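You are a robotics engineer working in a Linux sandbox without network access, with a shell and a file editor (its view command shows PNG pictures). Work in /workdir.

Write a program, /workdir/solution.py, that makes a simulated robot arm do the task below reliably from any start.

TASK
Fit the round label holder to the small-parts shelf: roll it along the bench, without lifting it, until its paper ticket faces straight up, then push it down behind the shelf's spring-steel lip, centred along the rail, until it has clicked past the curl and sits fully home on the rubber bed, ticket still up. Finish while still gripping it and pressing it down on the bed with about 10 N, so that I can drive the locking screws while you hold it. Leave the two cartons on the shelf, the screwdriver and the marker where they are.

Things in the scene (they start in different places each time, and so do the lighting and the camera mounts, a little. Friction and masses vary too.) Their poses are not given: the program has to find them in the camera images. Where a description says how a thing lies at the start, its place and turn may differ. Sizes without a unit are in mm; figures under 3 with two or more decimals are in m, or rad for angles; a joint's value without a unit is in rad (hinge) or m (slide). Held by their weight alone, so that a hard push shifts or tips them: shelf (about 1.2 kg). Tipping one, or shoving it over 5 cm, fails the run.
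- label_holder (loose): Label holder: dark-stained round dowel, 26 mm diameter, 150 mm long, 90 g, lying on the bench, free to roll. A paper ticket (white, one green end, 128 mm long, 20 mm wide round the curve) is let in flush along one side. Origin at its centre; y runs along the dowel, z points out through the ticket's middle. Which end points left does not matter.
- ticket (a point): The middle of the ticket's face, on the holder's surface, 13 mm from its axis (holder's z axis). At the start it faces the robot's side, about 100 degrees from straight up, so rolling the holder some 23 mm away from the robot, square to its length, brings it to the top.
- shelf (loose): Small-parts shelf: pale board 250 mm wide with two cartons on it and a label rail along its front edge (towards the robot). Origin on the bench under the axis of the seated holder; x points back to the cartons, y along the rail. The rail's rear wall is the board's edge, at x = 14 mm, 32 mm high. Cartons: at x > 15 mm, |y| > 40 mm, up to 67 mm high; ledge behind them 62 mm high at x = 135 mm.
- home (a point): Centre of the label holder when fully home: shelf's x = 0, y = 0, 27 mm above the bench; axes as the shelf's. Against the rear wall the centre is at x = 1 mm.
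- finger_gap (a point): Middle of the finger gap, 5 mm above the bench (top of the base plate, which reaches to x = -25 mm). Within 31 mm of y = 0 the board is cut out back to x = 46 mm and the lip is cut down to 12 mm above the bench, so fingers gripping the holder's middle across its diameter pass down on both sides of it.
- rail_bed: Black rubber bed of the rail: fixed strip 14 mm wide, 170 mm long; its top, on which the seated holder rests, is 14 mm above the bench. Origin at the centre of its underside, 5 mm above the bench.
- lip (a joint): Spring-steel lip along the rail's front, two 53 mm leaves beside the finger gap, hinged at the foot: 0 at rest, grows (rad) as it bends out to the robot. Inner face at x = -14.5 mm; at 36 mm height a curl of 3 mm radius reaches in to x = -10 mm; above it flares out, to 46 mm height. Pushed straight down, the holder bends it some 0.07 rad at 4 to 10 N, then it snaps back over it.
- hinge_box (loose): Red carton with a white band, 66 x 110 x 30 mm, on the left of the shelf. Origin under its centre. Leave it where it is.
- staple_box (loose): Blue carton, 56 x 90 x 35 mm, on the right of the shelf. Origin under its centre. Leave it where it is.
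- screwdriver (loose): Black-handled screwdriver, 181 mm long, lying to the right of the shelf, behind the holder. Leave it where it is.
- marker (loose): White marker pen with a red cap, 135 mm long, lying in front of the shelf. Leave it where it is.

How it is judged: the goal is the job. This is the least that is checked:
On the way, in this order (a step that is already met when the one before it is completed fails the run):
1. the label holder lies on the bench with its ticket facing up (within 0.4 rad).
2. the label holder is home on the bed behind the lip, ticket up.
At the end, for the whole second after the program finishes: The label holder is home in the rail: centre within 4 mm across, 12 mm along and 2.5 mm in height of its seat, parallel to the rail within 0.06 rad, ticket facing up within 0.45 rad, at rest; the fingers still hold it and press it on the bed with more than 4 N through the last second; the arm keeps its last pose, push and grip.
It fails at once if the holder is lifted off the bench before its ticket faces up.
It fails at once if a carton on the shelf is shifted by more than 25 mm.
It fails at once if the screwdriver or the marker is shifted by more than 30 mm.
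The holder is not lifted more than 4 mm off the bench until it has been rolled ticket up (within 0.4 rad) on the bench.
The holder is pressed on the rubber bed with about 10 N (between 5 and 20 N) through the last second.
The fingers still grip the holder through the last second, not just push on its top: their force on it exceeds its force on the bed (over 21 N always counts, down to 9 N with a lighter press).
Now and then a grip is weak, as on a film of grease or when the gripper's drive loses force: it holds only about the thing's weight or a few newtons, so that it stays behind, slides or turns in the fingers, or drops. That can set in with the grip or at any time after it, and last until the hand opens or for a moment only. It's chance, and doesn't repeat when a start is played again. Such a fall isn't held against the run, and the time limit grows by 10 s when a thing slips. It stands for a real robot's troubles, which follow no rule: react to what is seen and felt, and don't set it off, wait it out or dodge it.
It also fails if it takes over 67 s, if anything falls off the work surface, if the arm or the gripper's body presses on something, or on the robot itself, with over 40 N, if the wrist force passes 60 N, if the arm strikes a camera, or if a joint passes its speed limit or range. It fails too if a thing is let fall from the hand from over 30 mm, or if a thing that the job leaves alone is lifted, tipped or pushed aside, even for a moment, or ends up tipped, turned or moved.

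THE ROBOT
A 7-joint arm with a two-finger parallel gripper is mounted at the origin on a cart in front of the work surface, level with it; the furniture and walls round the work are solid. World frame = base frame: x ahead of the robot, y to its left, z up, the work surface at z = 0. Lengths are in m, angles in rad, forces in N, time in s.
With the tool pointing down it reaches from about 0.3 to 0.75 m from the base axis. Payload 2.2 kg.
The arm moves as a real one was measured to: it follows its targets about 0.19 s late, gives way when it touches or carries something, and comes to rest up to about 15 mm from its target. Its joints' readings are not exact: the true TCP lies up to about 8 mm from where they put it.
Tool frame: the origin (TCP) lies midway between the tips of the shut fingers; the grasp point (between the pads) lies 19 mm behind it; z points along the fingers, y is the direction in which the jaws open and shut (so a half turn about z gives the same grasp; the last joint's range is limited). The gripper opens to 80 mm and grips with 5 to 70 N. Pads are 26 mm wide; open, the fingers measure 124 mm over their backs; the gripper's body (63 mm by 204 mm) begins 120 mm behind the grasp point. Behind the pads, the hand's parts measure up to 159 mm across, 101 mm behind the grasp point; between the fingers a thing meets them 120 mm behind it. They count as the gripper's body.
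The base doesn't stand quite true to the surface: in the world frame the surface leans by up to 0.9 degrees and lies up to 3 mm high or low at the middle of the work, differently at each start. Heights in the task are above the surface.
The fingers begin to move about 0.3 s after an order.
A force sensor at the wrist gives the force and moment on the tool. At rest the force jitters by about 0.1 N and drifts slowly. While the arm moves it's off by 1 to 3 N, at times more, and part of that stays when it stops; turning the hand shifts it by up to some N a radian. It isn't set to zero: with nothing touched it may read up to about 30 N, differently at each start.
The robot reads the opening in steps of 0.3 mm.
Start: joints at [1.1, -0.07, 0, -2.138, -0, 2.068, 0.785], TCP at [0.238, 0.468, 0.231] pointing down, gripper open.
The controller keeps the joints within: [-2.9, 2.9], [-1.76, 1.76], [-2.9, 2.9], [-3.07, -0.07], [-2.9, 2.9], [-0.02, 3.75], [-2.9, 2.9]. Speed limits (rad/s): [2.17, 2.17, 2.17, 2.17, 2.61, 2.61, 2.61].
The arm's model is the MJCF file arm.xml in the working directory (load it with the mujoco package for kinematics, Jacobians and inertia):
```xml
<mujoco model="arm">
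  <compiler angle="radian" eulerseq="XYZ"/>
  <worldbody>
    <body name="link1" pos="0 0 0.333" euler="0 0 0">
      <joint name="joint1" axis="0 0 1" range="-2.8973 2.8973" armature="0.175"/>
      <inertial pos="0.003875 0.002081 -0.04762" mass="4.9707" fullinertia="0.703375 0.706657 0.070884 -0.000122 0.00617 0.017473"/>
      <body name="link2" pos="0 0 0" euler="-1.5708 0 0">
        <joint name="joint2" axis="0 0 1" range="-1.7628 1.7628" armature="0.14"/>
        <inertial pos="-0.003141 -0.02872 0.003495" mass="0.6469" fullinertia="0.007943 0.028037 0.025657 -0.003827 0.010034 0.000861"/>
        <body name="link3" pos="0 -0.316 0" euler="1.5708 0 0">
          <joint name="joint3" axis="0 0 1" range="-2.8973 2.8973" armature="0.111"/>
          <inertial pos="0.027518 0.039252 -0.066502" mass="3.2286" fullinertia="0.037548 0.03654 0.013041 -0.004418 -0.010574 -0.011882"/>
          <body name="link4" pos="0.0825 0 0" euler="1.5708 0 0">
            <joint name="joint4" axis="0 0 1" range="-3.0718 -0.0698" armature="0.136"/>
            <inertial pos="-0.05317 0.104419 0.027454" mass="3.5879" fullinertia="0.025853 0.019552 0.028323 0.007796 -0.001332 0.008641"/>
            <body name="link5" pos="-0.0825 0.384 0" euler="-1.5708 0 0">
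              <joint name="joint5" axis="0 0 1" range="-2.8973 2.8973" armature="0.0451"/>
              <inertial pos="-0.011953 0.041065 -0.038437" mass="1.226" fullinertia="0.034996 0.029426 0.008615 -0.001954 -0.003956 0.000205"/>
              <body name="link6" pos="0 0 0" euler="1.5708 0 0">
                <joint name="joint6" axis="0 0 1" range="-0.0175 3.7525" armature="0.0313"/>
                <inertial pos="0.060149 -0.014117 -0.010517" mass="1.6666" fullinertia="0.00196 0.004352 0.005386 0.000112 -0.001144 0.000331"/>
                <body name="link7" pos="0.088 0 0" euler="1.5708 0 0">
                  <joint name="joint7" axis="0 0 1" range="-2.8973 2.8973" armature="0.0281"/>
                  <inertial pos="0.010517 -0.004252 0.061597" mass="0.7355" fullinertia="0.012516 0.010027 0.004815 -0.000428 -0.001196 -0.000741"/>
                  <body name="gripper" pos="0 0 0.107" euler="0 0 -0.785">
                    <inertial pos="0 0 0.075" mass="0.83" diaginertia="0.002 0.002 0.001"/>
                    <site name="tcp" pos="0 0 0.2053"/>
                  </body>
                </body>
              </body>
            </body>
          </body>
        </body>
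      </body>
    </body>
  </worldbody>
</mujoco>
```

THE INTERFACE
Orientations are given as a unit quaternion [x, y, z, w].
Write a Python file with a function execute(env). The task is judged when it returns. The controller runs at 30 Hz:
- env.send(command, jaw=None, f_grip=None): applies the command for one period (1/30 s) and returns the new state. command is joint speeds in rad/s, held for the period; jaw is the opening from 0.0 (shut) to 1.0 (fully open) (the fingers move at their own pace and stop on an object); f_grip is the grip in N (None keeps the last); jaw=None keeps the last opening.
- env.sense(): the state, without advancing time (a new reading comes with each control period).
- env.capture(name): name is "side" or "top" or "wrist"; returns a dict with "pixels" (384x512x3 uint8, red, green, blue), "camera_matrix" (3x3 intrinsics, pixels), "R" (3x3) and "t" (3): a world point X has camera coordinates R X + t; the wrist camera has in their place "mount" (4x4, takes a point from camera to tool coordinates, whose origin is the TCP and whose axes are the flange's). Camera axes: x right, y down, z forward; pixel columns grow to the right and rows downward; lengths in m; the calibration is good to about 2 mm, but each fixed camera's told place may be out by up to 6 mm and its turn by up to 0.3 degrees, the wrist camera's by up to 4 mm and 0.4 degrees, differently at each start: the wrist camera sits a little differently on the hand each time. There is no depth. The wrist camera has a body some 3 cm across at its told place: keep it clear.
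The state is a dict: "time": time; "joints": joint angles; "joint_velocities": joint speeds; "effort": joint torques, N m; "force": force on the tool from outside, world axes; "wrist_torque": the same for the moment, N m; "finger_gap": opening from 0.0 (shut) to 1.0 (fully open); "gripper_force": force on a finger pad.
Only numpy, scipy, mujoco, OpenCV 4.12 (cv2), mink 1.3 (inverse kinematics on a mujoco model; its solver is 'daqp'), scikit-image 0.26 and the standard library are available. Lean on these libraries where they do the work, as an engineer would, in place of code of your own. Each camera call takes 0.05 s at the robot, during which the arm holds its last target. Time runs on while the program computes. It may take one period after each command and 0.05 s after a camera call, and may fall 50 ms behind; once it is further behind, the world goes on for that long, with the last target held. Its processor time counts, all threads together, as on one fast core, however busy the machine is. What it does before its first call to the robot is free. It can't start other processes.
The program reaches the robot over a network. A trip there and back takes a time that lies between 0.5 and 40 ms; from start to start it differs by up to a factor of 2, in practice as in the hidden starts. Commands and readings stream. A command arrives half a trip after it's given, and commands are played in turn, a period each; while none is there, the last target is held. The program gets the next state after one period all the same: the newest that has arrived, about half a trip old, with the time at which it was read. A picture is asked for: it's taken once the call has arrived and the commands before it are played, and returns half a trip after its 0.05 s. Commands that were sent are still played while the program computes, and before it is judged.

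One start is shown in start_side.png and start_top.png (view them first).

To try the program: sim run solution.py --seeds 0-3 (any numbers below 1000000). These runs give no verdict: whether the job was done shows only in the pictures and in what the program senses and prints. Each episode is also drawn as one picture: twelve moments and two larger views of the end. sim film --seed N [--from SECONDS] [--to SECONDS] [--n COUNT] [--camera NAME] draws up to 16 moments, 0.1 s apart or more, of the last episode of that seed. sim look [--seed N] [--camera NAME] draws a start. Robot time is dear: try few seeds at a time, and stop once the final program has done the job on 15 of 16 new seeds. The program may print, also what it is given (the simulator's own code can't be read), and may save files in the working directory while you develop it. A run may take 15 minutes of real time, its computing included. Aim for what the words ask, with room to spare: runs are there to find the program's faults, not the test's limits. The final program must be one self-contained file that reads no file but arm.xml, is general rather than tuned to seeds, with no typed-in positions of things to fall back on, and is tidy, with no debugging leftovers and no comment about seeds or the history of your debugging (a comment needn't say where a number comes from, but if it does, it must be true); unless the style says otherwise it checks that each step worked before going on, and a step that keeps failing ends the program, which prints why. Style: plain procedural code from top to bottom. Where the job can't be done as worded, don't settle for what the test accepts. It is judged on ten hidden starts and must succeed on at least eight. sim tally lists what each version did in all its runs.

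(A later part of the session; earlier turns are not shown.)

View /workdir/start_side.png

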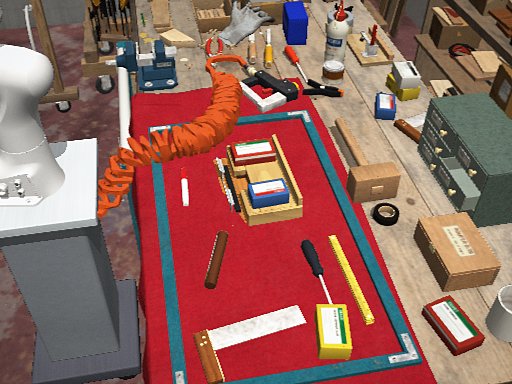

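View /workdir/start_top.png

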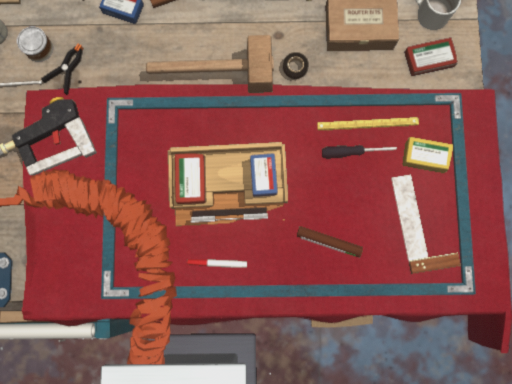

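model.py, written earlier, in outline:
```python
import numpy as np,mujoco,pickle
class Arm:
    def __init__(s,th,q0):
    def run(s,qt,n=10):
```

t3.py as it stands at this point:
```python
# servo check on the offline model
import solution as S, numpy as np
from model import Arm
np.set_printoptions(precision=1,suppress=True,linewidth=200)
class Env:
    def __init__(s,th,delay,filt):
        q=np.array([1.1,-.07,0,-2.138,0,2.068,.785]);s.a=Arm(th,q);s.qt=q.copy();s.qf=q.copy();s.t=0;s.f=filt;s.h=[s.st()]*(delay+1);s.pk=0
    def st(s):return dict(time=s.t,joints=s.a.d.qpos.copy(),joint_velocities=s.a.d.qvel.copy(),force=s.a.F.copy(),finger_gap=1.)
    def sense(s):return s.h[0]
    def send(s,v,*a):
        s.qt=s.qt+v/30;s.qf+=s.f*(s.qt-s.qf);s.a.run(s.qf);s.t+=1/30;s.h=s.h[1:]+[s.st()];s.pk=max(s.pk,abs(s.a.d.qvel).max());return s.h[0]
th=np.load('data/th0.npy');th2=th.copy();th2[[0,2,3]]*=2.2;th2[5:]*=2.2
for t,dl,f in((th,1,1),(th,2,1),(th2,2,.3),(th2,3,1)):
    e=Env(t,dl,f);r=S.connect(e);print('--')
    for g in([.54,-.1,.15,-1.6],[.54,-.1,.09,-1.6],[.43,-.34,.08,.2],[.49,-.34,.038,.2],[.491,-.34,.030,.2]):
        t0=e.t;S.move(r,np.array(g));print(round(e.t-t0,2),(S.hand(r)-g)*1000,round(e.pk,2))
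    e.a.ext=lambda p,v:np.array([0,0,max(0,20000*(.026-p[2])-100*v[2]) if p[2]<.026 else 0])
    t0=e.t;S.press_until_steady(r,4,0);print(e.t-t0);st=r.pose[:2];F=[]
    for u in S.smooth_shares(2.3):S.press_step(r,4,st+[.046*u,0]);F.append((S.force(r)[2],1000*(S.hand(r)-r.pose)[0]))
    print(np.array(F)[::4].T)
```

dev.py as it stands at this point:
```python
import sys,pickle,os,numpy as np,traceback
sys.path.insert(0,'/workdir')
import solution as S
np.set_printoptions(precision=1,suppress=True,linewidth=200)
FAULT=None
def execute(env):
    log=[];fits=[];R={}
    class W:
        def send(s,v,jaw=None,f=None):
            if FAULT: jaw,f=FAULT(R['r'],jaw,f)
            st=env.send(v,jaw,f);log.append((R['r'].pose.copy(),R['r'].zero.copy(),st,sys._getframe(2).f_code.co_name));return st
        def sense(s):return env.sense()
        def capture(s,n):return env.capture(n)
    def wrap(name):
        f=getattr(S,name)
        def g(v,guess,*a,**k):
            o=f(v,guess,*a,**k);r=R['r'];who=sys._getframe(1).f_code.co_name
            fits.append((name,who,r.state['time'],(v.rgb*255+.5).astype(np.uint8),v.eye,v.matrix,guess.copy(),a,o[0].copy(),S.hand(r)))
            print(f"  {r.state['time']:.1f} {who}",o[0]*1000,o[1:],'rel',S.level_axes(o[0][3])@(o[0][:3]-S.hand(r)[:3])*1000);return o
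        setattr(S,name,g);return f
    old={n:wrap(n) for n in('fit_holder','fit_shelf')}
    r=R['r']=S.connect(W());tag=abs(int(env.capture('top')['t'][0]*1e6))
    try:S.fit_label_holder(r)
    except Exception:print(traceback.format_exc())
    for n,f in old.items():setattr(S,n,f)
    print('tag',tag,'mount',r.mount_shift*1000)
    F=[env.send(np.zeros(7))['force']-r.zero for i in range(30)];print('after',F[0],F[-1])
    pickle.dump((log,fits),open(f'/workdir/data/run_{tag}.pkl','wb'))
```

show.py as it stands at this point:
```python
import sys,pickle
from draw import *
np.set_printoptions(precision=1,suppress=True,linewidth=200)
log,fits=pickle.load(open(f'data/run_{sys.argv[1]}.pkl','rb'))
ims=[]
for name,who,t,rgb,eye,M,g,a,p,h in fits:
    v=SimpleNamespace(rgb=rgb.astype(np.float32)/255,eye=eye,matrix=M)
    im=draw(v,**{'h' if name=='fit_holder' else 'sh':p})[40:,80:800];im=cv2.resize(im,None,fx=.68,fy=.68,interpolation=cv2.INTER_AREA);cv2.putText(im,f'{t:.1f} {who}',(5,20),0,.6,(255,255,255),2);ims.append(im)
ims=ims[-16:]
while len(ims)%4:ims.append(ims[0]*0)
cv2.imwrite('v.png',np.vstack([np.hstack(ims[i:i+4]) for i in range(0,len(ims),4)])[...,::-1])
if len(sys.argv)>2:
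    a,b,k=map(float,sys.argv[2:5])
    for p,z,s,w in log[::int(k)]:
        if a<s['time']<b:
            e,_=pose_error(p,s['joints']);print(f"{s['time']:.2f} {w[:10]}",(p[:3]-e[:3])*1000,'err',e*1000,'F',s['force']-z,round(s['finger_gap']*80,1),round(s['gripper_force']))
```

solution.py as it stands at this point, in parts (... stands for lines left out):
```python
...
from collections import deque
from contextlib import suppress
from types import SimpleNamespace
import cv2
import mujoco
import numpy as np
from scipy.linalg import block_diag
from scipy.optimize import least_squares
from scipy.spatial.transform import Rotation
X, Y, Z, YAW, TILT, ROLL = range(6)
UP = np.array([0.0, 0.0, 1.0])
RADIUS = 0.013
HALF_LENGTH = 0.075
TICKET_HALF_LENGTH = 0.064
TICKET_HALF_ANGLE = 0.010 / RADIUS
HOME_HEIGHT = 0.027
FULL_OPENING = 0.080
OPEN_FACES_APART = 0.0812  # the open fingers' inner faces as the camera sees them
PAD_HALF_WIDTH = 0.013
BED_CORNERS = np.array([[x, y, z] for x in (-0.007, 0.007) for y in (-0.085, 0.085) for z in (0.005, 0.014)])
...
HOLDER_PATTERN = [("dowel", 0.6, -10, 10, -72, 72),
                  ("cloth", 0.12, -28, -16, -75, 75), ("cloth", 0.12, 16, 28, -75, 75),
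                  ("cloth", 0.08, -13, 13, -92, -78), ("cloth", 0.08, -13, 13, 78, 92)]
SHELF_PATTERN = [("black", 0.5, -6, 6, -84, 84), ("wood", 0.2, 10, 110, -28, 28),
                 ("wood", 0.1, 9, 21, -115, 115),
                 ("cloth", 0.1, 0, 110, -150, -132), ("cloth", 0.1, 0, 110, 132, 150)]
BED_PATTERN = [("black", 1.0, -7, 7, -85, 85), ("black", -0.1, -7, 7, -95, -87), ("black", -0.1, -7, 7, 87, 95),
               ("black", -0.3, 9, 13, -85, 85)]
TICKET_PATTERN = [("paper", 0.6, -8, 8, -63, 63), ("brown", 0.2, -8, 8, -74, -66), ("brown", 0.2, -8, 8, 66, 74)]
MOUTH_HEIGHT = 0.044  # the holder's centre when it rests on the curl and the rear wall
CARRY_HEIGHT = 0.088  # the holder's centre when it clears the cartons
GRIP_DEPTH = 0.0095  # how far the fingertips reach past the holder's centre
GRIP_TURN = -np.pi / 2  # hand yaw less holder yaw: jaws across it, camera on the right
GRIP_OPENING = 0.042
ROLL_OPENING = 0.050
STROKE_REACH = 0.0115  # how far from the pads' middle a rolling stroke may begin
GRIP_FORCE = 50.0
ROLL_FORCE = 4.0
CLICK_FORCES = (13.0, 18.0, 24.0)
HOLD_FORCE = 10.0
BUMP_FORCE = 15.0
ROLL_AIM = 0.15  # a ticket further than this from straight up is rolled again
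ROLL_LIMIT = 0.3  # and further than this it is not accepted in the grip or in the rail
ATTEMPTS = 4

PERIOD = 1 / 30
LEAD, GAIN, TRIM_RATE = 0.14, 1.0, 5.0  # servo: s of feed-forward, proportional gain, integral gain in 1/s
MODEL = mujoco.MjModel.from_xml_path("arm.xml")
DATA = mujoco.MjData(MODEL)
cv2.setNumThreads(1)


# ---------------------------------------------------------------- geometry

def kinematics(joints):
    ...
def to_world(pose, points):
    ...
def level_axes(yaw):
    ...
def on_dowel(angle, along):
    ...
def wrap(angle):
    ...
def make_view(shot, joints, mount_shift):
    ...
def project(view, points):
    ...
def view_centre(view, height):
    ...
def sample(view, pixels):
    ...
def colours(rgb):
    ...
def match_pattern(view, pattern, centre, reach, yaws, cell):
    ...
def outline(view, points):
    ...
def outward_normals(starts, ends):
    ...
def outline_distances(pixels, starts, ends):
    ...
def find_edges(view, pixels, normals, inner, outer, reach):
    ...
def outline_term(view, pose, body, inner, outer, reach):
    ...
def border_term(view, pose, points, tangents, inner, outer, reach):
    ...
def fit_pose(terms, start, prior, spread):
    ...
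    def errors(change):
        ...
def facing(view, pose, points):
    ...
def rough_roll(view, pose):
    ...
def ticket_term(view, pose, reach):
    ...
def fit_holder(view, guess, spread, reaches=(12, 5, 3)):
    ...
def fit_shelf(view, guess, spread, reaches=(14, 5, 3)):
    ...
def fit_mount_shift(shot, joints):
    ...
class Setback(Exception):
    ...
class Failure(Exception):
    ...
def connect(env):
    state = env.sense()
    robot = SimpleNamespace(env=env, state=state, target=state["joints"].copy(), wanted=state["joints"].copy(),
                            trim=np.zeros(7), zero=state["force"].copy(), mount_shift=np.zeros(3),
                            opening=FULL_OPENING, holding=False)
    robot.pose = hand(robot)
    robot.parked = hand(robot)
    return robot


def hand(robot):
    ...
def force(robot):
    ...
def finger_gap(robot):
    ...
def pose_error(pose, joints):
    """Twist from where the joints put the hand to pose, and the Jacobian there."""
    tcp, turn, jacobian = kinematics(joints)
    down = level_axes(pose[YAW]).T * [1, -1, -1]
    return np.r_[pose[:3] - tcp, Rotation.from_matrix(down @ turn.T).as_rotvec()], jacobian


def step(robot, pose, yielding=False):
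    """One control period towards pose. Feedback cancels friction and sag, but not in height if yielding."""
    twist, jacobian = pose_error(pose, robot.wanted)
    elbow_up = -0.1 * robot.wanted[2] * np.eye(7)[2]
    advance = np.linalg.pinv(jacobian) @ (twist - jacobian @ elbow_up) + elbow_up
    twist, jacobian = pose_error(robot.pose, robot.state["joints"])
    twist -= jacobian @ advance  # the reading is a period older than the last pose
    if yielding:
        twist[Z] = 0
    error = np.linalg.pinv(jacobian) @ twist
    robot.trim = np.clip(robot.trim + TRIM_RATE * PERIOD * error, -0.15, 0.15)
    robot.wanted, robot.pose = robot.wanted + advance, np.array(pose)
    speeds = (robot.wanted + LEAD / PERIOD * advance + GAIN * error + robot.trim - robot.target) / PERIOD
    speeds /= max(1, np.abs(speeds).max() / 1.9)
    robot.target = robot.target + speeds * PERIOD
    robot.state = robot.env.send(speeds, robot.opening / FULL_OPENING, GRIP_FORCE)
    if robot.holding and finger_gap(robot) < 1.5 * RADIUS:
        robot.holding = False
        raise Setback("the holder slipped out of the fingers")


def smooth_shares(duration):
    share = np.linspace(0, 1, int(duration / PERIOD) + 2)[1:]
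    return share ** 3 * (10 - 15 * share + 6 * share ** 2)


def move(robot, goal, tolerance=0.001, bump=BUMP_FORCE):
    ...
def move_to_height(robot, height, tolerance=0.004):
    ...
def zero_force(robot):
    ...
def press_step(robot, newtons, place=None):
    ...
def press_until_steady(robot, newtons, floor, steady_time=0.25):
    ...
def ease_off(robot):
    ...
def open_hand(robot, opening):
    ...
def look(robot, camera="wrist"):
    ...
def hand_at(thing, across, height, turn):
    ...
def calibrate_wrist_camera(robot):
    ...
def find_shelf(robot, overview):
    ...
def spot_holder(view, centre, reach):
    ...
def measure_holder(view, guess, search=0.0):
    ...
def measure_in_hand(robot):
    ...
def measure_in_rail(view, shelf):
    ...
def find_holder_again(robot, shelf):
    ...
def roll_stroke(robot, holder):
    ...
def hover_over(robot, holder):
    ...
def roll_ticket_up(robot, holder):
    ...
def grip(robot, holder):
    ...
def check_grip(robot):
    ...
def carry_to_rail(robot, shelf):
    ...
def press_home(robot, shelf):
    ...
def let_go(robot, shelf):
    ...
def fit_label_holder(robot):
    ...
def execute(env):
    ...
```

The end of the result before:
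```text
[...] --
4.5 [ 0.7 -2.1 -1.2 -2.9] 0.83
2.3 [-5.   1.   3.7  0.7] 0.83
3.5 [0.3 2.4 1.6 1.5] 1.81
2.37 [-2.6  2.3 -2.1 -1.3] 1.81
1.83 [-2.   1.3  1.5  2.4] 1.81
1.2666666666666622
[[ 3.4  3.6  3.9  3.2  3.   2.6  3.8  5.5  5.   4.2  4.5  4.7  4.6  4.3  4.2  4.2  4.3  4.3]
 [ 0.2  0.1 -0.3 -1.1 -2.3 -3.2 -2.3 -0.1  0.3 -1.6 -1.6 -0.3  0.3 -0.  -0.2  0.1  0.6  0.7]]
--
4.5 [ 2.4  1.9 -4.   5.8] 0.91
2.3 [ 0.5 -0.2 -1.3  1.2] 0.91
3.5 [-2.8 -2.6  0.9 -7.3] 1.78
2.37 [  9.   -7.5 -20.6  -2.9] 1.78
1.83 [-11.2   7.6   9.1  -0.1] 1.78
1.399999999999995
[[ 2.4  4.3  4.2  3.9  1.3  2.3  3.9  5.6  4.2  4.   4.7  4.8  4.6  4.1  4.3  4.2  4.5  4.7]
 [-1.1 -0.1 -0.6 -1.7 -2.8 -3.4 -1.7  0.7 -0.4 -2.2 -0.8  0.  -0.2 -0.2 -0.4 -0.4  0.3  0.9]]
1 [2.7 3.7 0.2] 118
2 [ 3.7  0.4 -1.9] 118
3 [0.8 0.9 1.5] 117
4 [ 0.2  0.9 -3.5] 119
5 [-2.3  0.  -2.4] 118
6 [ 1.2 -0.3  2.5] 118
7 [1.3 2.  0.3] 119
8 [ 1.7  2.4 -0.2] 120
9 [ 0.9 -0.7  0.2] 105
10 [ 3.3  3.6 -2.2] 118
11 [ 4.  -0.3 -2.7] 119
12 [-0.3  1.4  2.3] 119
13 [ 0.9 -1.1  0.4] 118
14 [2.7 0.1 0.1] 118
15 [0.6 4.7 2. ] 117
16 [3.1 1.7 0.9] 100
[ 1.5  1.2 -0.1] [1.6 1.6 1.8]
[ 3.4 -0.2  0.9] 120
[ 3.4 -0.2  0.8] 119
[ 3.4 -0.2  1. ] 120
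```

```bash
cd /workdir; cat > probe2.py <<'E'
import sys;sys.path.insert(0,'/workdir')
import numpy as np,pickle,solution as S
np.set_printoptions(precision=1,suppress=True,linewidth=200)
def execute(env):
    s=env.sense();q=s['joints'].copy();log=[]
    for ax,a in((2,0),(2,.015),(2,.015),(1,.015),(1,-.015),(0,.015),(0,.015),(5,.06),(5,.06),(3,.04),(3,-.04)):
        p0,R0,J=S.kinematics(s['joints']);dq=np.linalg.pinv(J)[:,ax]*a;o=[]
        for i in range(18):
            v=dq*30*(i==0);q=q+v/30;s=env.send(v);log.append((None,q,s));p,R,_=S.kinematics(s['joints']);o.append(np.r_[p-p0,S.Rotation.from_matrix(R@R0.T).as_rotvec()][ax]*1000)
        print(ax,a,np.array(o))
    pickle.dump(log,open('data/p2.pkl','wb'))
E
sim run probe2.py --seeds 0
```

```text
seed 0: ran (7.92 s)
  peaks (forces smoothed over 0.04 s; joint_speed as a share of its limit): {'wrist_N': 1.09, 'joint_speed': 0.15}
  printed:
    2 0 [-0.  0. -0.  0. -0.  0.  0. -0.  0. -0.  0.  0.  0. -0.  0. -0. -0.  0.]
    2 0.015 [-0.  -0.  -0.   0.1  0.7  2.   3.7  5.4  7.1  8.5  9.7 10.6 11.2 11.6 11.7 11.8 11.8 11.8]
    2 0.015 [ 0.  -0.  -0.   0.1  0.9  2.5  4.7  7.   9.2 11.2 12.8 14.1 15.  15.5 15.7 15.8 15.8 15.8]
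    1 0.015 [-0.  -0.  -0.  -0.   0.5  1.6  3.   4.3  5.4  6.4  7.2  7.8  8.2  8.5  8.7  8.8  8.9  9. ]
    1 -0.015 [ 0.   0.   0.  -0.  -0.5 -1.3 -2.1 -2.7 -3.2 -3.6 -4.  -4.2 -4.3 -4.4 -4.5 -4.5 -4.5 -4.6]
    0 0.015 [-0.  -0.  -0.   0.2  0.9  2.3  4.2  6.1  8.   9.6 10.8 11.7 12.3 12.5 12.6 12.6 12.6 12.6]
    0 0.015 [-0.  -0.  -0.   0.2  0.8  2.2  4.1  6.   7.9  9.5 10.8 11.7 12.3 12.6 12.7 12.7 12.7 12.7]
    5 0.06 [ 0.   0.   0.   1.7 12.6 24.3 33.4 40.3 45.4 49.2 52.  54.1 55.7 56.9 57.7 58.4 58.9 59.3]
    5 0.06 [ 0.3  0.5  0.6  2.5 13.4 25.2 34.3 41.2 46.4 50.2 53.  55.2 56.8 57.9 58.8 59.5 59.9 60.3]
    3 0.04 [ 0.   0.   0.  -0.   0.2  0.6  1.   1.3  1.5  1.6  1.7  1.7  1.8  1.8  1.8  1.8  1.8  1.8]
    3 -0.04 [ 0.   0.  -0.  -0.  -0.  -0.  -0.1 -0.1 -0.1 -0.2 -0.2 -0.2 -0.2 -0.2 -0.2 -0.2 -0.2 -0.2]
seed 0 drawn, picture: /workdir/pics/film_4_0.png
1 run
```

```bash
cd /workdir; cat > fit2.py <<'E'
from model import *
from scipy.optimize import least_squares
from multiprocessing import Pool
np.set_printoptions(precision=3,suppress=True,linewidth=200)
logs=[pickle.load(open('data/p1.pkl','rb'))[0],pickle.load(open('data/p2.pkl','rb'))]
def res(th,k):
    r=[]
    for log,w in zip(logs,(1,3)):
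        a=Arm(th,log[0][2]['joints']);t=0;Q=[log[0][1]]*(k//10+1)+[l[1] for l in log]
        for i,(x,q,s) in enumerate(log):
            if s['time']-t>.05:a.run(Q[i],int((s['time']-t)*300)-10)
            t=s['time'];a.run(Q[i],k%10);r.append(w*(a.run(Q[i+1],10-k%10)-s['joints']))
    return np.ravel(r)
def f(k):
    x0=np.r_[1,1,.6,1,1,[.6]*7,[0.0]*7]
    o=least_squares(lambda x:res(x-1+x0,k),np.ones(19),diff_step=1e-2,max_nfev=25);x=o.x-1+x0;np.save(f'data/th{k}.npy',x);return k,x,o.fun.reshape(-1,7).std(0)*1000
for o in Pool(4).map(f,(24,27,30,33)):print(*o)
E
time OMP_NUM_THREADS=1 python fit2.py
```

```text
24 [ 0.753  1.105  0.304  0.627  0.955  0.483  0.605  0.442  0.377  0.778  0.703  0.227 -0.448  0.044 -0.351  0.306 -0.208  0.116 -0.035] [4.084 4.746 4.039 5.171 2.69  2.79  4.821]
27 [ 0.857  1.192  0.331  0.671  0.963  0.545  0.683  0.497  0.433  0.854  0.784  0.249 -0.49   0.057 -0.378  0.335 -0.224  0.127 -0.037] [3.947 4.381 3.874 4.832 2.497 2.602 4.074]
30 [ 0.984  1.299  0.362  0.719  0.964  0.62   0.776  0.561  0.503  0.933  0.88   0.275 -0.546  0.073 -0.413  0.371 -0.251  0.14  -0.038] [3.785 4.064 3.693 4.543 2.231 2.436 3.389]
33 [ 1.138  1.421  0.396  0.769  0.96   0.807  0.885  0.643  0.589  1.029  0.994  0.305 -0.7    0.092 -0.457  0.411 -0.281  0.155 -0.038] [3.694 3.769 3.443 4.28  1.957 2.279 2.845]

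real	1m18.410s
user	3m49.267s
sys	0m0.448s
```

```bash
cd /workdir; python - <<'E'
s=open('solution.py').read()
a=s.index('def step(');b=s.index('    speeds /= max(1')
s=s[:a]+'''def step(robot, pose, yielding=False):
    """One control period towards pose.

    The joint targets run ahead to make up for the arm's lag and friction, and feedback trims
    what is left. If yielding, there is no feedback on the height: the arm is a spring there.
    """
    twist, jacobian = pose_error(pose, robot.wanted)
    elbow_up = -0.1 * robot.wanted[2] * np.eye(7)[2]
    advance = np.linalg.pinv(jacobian) @ (twist - jacobian @ elbow_up) + elbow_up
    robot.wanted, robot.pose = robot.wanted + advance, np.array(pose)
    robot.recent_poses.append(robot.pose)

    miss, jacobian = pose_error(robot.recent_poses[0], robot.state["joints"])
    to_joints = np.linalg.pinv(jacobian) * [1, 1, not yielding, 1, 1, 1]
    error = to_joints @ miss
    stiffness = np.diag(JOINT_STIFFNESS) + jacobian.T @ np.diag(HAND_STIFFNESS) @ jacobian
    robot.sliding = np.clip(robot.sliding + (to_joints @ twist) / P[3] + P[4] * error, -1, 1)
    robot.trim = np.clip(robot.trim + P[2] * PERIOD * error.clip(-P[5], P[5]), -0.15, 0.15)
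    offset = np.linalg.solve(stiffness, P[6] * JOINT_FRICTION * robot.sliding) + P[1] * error + robot.trim
    speeds = (robot.wanted + P[0] / PERIOD * advance + offset - robot.target) / PERIOD
'''+s[b:]
s=s.replace("    robot.parked = hand(robot)\n","    robot.parked = hand(robot)\n    robot.recent_poses = deque([robot.pose], maxlen=DEAD_PERIODS + 1)\n")
s=s.replace('''LEAD, GAIN, TRIM_RATE = 0.14, 1.0, 5.0  # servo: s of feed-forward, proportional gain, integral gain in 1/s
''','''DEAD_PERIODS = 4  # from a command to the first reading that shows it
JOINT_STIFFNESS = np.array([40.0, 30, 50, 25, 35, 25, 10])
HAND_STIFFNESS = np.array([280.0, 280, 280, 11, 11, 11])
JOINT_FRICTION = np.array([0.62, 0.78, 0.56, 0.5, 0.93, 0.88, 0.28])
P = [0.15, 0.3, 2.5, 0.003, 20, 0.01, 0.9]
''')
open('solution.py','w').write(s)
E
cat > t3.py <<'E'
import solution as S, numpy as np
from model import Arm
from multiprocessing import Pool
np.set_printoptions(precision=3,suppress=True,linewidth=200)
class Env:
    def __init__(s,th,delay):
        q=np.array([1.1,-.07,0,-2.138,0,2.068,.785]);s.a=Arm(th,q);s.qt=q.copy();s.t=0;s.h=[s.st()]*(delay+1);s.pk=0
    def st(s):return dict(time=s.t,joints=s.a.d.qpos.copy(),joint_velocities=s.a.d.qvel.copy(),force=s.a.F.copy(),finger_gap=1.)
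    def sense(s):return s.h[0]
    def send(s,v,*a):
        s.qt=s.qt+v/30;s.a.run(s.qt);s.t+=1/30;s.h=s.h[1:]+[s.st()];s.pk=max(s.pk,abs(s.a.d.qvel).max());return s.h[0]
th=np.load('data/th30.npy')
def cost(P,show=False):
    S.P=P;c=0
    for fr,dl,kx in((1,3,1),(.7,4,1.2),(1.35,3,1),(1,4,1)):
        t=th.copy();t[5:12]*=fr;t[2]*=kx;e=Env(t,dl);r=S.connect(e)
        for g,tol in(([.54,-.1,.15,-1.6],.02),([.54,-.1,.09,-1.6],.001),([.43,-.34,.08,.2],.001),([.49,-.34,.038,.2],.001),([.491,-.34,.030,.2],.001),([.48,-.34,.05,-1.3],.001),([.481,-.339,.004,-1.3],.0006),([.481,-.339,.08,-1.3],.002),([.5,-.1,.08,-1.6],.001),([.54,-.1,.057,-1.6],.002),([.54,-.1,.042,-1.6],.0006)):
            t0=e.t;S.move(r,np.array(g),tol);T=e.t-t0;E=[]
            for i in range(5):S.step(r,r.pose);E.append(np.linalg.norm((S.hand(r)-g)[:3]))
            c+=T+.4*max(E)/tol
            if show:print(round(T,2),round(max(E)*1000,1),end=' | ')
        if show:
            e.a.ext=lambda p,v:np.array([0,0,max(0,20000*(.038-p[2])-100*v[2]) if p[2]<.038 else 0])
            t0=e.t;S.press_until_steady(r,4,0);print(e.t-t0,e.pk);st=r.pose[:2];F=[]
            for u in S.smooth_shares(2.3):S.press_step(r,4,st+[.046*u,0]);F.append((S.force(r)[2],1000*(S.hand(r)-r.recent_poses[1])[0]))
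            print(np.array(F)[::4].T.round(1))
    return c/4
if __name__=='__main__':
    m=np.log(S.P);sg=np.array([.25,.6,.5,.7,.8,.7,.2]);print(cost(S.P));rng=np.random.default_rng(0)
    with Pool(4) as p:
        for it in range(7):
            X=m+sg*rng.normal(size=(40,7));c=np.array(p.map(cost,list(np.exp(X))));b=X[c.argsort()[:8]];m=b.mean(0);sg=.5*sg+.5*b.std(0);print(c.min(),np.exp(m))
    print(cost(np.exp(m),True))
E
time OMP_NUM_THREADS=1 python t3.py
```

```text
Traceback (most recent call last):
  File "/workdir/t3.py", line 29, in <module>
    m=np.log(S.P);sg=np.array([.25,.6,.5,.7,.8,.7,.2]);print(cost(S.P));rng=np.random.default_rng(0)
                                                             ~~~~^^^^^
  File "/workdir/t3.py", line 18, in cost
    t0=e.t;S.move(r,np.array(g),tol);T=e.t-t0;E=[]
           ~~~~~~^^^^^^^^^^^^^^^^^^^
  File "/workdir/solution.py", line 394, in move
    step(robot, start + share * (goal - start))
    ~~~~^^^^^^^^^^^^^^^^^^^^^^^^^^^^^^^^^^^^^^^
  File "/workdir/solution.py", line 370, in step
    robot.sliding = np.clip(robot.sliding + (to_joints @ twist) / P[3] + P[4] * error, -1, 1)
                            ^^^^^^^^^^^^^
AttributeError: 'types.SimpleNamespace' object has no attribute 'sliding'

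real	0m1.555s
user	0m0.769s
sys	0m0.225s
```

```bash
cd /workdir; sed -i 's/trim=np.zeros(7), zero/trim=np.zeros(7), sliding=np.zeros(7), zero/' solution.py; time OMP_NUM_THREADS=1 python t3.py
```

```text
30.8246843119864
28.86901539036206 [ 0.139  0.268  1.911  0.004 32.863  0.012  0.728]
28.30093174956829 [ 0.136  0.233  1.603  0.004 36.992  0.014  0.658]
28.56911869059044 [ 0.129  0.256  1.51   0.004 29.842  0.01   0.672]
28.372875096143414 [ 0.115  0.284  1.401  0.003 29.819  0.01   0.718]
27.566573943797213 [ 0.113  0.294  1.2    0.003 27.157  0.009  0.721]
27.6419195001573 [ 0.108  0.301  1.197  0.004 25.827  0.009  0.739]
27.498068483009863 [ 0.108  0.287  1.167  0.004 24.649  0.009  0.758]
3.0 2.0 | 1.47 0.6 | 2.5 1.0 | 1.9 0.9 | 1.1 1.0 | 2.47 0.9 | 2.13 0.4 | 1.47 1.8 | 3.07 0.9 | 1.53 1.8 | 1.9 0.7 | 1.5666666666667446 1.802446773282742
[[3.1 3.1 3.4 3.9 4.6 4.9 4.6 4.3 4.2 4.1 4.  4.  4.1 4.1 4.2 4.3 4.3 4.3]
 [2.  2.  1.7 0.9 0.3 0.8 1.2 0.8 0.6 0.6 0.7 0.9 1.2 1.5 1.8 2.  2.2 2.2]]
3.0 3.7 | 1.9 0.6 | 2.93 0.9 | 1.8 0.8 | 1.67 0.6 | 2.6 0.7 | 1.83 0.3 | 1.77 1.3 | 2.9 0.7 | 1.43 2.1 | 1.73 0.1 | 1.3666666666667346 1.8201590563809682
[[ 4.5  4.4  3.9  3.7  2.3  3.7  3.8  3.9  3.8  3.8  3.9  3.9  4.   4.1  4.2  4.3  4.3  4.3]
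 [ 3.   2.8  1.7  0.4 -1.  -1.4 -0.9 -0.8 -1.  -1.  -0.9 -0.6 -0.2  0.3  0.8  1.3  1.6  1.8]]
3.0 2.7 | 2.3 1.5 | 2.87 0.9 | 2.37 2.6 | 1.63 0.9 | 2.97 0.8 | 2.2 1.1 | 2.23 1.9 | 2.4 0.9 | 1.07 1.8 | 1.23 0.6 | 1.8000000000000895 1.8041215534221298
[[ 3.   3.1  3.3  3.8  3.9  4.   4.2  4.4  4.6  4.6  4.5  4.6  4.7  4.7  4.7  4.6  4.6  4.5]
 [ 0.9  0.9  0.6 -0.2 -0.8 -0.9 -0.6 -0.1  0.6  0.9  0.7  0.8  1.   1.4  1.8  2.2  2.6  2.8]]
3.0 7.6 | 1.53 0.6 | 3.5 1.4 | 1.9 1.0 | 1.17 0.9 | 2.73 0.9 | 2.2 0.7 | 1.5 1.4 | 3.0 0.9 | 1.53 1.7 | 1.9 0.9 | 1.6000000000000796 1.8057416246266829
[[ 3.8  3.8  3.9  3.9  4.6  4.7  4.3  4.1  4.   4.   4.1  4.1  4.2  4.2  4.3  4.3  4.4  4.4]
 [ 2.1  2.1  1.9  1.1  0.4  0.5  0.3 -0.2 -0.4 -0.5 -0.4 -0.2  0.2  0.8  1.3  1.8  2.2  2.4]]
27.40700001136717

real	4m8.503s
user	13m49.442s
sys	0m0.348s
```

```bash
cd /workdir; python - <<'E'
s=open('solution.py').read()
s=s.replace("P = [0.15, 0.3, 2.5, 0.003, 20, 0.01, 0.9]\n","")
s=s.replace("np.array([0.62, 0.78, 0.56, 0.5, 0.93, 0.88, 0.28])","np.array([0.47, 0.58, 0.42, 0.38, 0.7, 0.66, 0.21])  # N m that the servo makes up for")
s=s.replace("(to_joints @ twist) / P[3] + P[4] * error","to_joints @ twist / 0.004 + 25 * error").replace("P[2] * PERIOD * error.clip(-P[5], P[5])","1.5 * PERIOD * error.clip(-0.008, 0.008)").replace("P[6] * ","").replace("P[1] *","0.3 *").replace("P[0] /","0.11 /")
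open('solution.py','w').write(s)
E
sim run dev.py --seeds 0; python show.py 164028 0 70 5
```

View /workdir/v.png

```text
seed 0: stopped at 67.00 s: out of time (67.0 s, 0.27 s of it while the program computed)
  peaks (forces smoothed over 0.04 s; joint_speed as a share of its limit): {'wrist_N': 13.29, 'joint_speed': 0.72}
  printed:
      5.9 find_shelf [ 543.9 -111.9    3.3  -83.5    0.     0. ] (193,) rel [-14.   -7.7 -86.8]
      9.0 measure_holder [  503.4  -345.4    13.4   208.1     0.4 -1642.5] (203, 52) rel [ 67.8   1.7 -69.1]
      11.5 measure_holder [  504.2  -345.4    14.1   210.6    -0.9 -1650.4] (172, 36) rel [ 12.8   1.6 -24.2]
      17.2 measure_holder [ 527.1 -342.1   14.   204.5   15.5  107.2] (106, 26) rel [-11.5  -0.9 -12.8]
      18.2 measure_holder [ 525.6 -342.6   14.1  201.6   21.6  -42.3] (149, 30) rel [ -9.6  -0.6 -12.8]
      23.2 measure_holder [ 525.7 -344.1   14.6  206.9    1.9 -116.1] (213, 112) rel [  0.4  -1.5 -37.4]
    on the bench: ticket -0.12 rad from straight up
    at 25.1 s: the hand met something on its way
      30.5 measure_holder [ 525.  -342.7   14.3  206.1   -0.2 -105.8] (205, 112) rel [ 75.3   4.4 -72.2]
      33.0 measure_holder [ 525.4 -343.2   14.5  206.1    9.4  -97.3] (175, 54) rel [ -2.3  -3.3 -25. ]
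      36.9 measure_holder [ 528.9 -344.    14.6  206.9   11.5  155.3] (181, 72) rel [ -1.4  -0.4 -12.7]
      37.8 measure_holder [ 526.6 -347.6   14.1  200.4   20.3  -49. ] (184, 53) rel [  0.9  -0.6 -12.9]
      42.5 measure_holder [ 526.6 -348.7   14.6  206.     2.   -95.1] (212, 112) rel [ -1.9  -1.9 -38.1]
    on the bench: ticket -0.10 rad from straight up
    at 44.3 s: the hand met something on its way
      50.6 measure_holder [ 525.7 -347.    14.   204.7   -0.1  -85.2] (205, 113) rel [ 72.4   3.2 -73. ]
      53.2 measure_holder [ 526.2 -347.7   14.3  203.9    9.9  -77.5] (181, 64) rel [  2.2   0.9 -24.8]
      57.3 measure_holder [ 529.4 -348.    14.6  203.9   12.2  144.6] (180, 75) rel [ -1.4  -0.8 -12.7]
      58.2 measure_holder [ 527.3 -352.2   14.1  198.7   23.2  -48.8] (183, 53) rel [  0.9  -1.  -12.9]
      62.8 measure_holder [ 527.4 -353.2   14.7  205.1    1.6  -94.9] (213, 112) rel [ -1.9  -1.8 -38.1]
    on the bench: ticket -0.09 rad from straight up
    at 64.7 s: the hand met something on its way
seed 0 drawn, picture: /workdir/pics/film_5_0.png
1 run
Traceback (most recent call last):
  File "/workdir/show.py", line 4, in <module>
    log,fits=pickle.load(open(f'data/run_{sys.argv[1]}.pkl','rb'))
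                         ~~~~^^^^^^^^^^^^^^^^^^^^^^^^^^^^^^^^^^^^
FileNotFoundError: [Errno 2] No such file or directory: 'data/run_164028.pkl'
```

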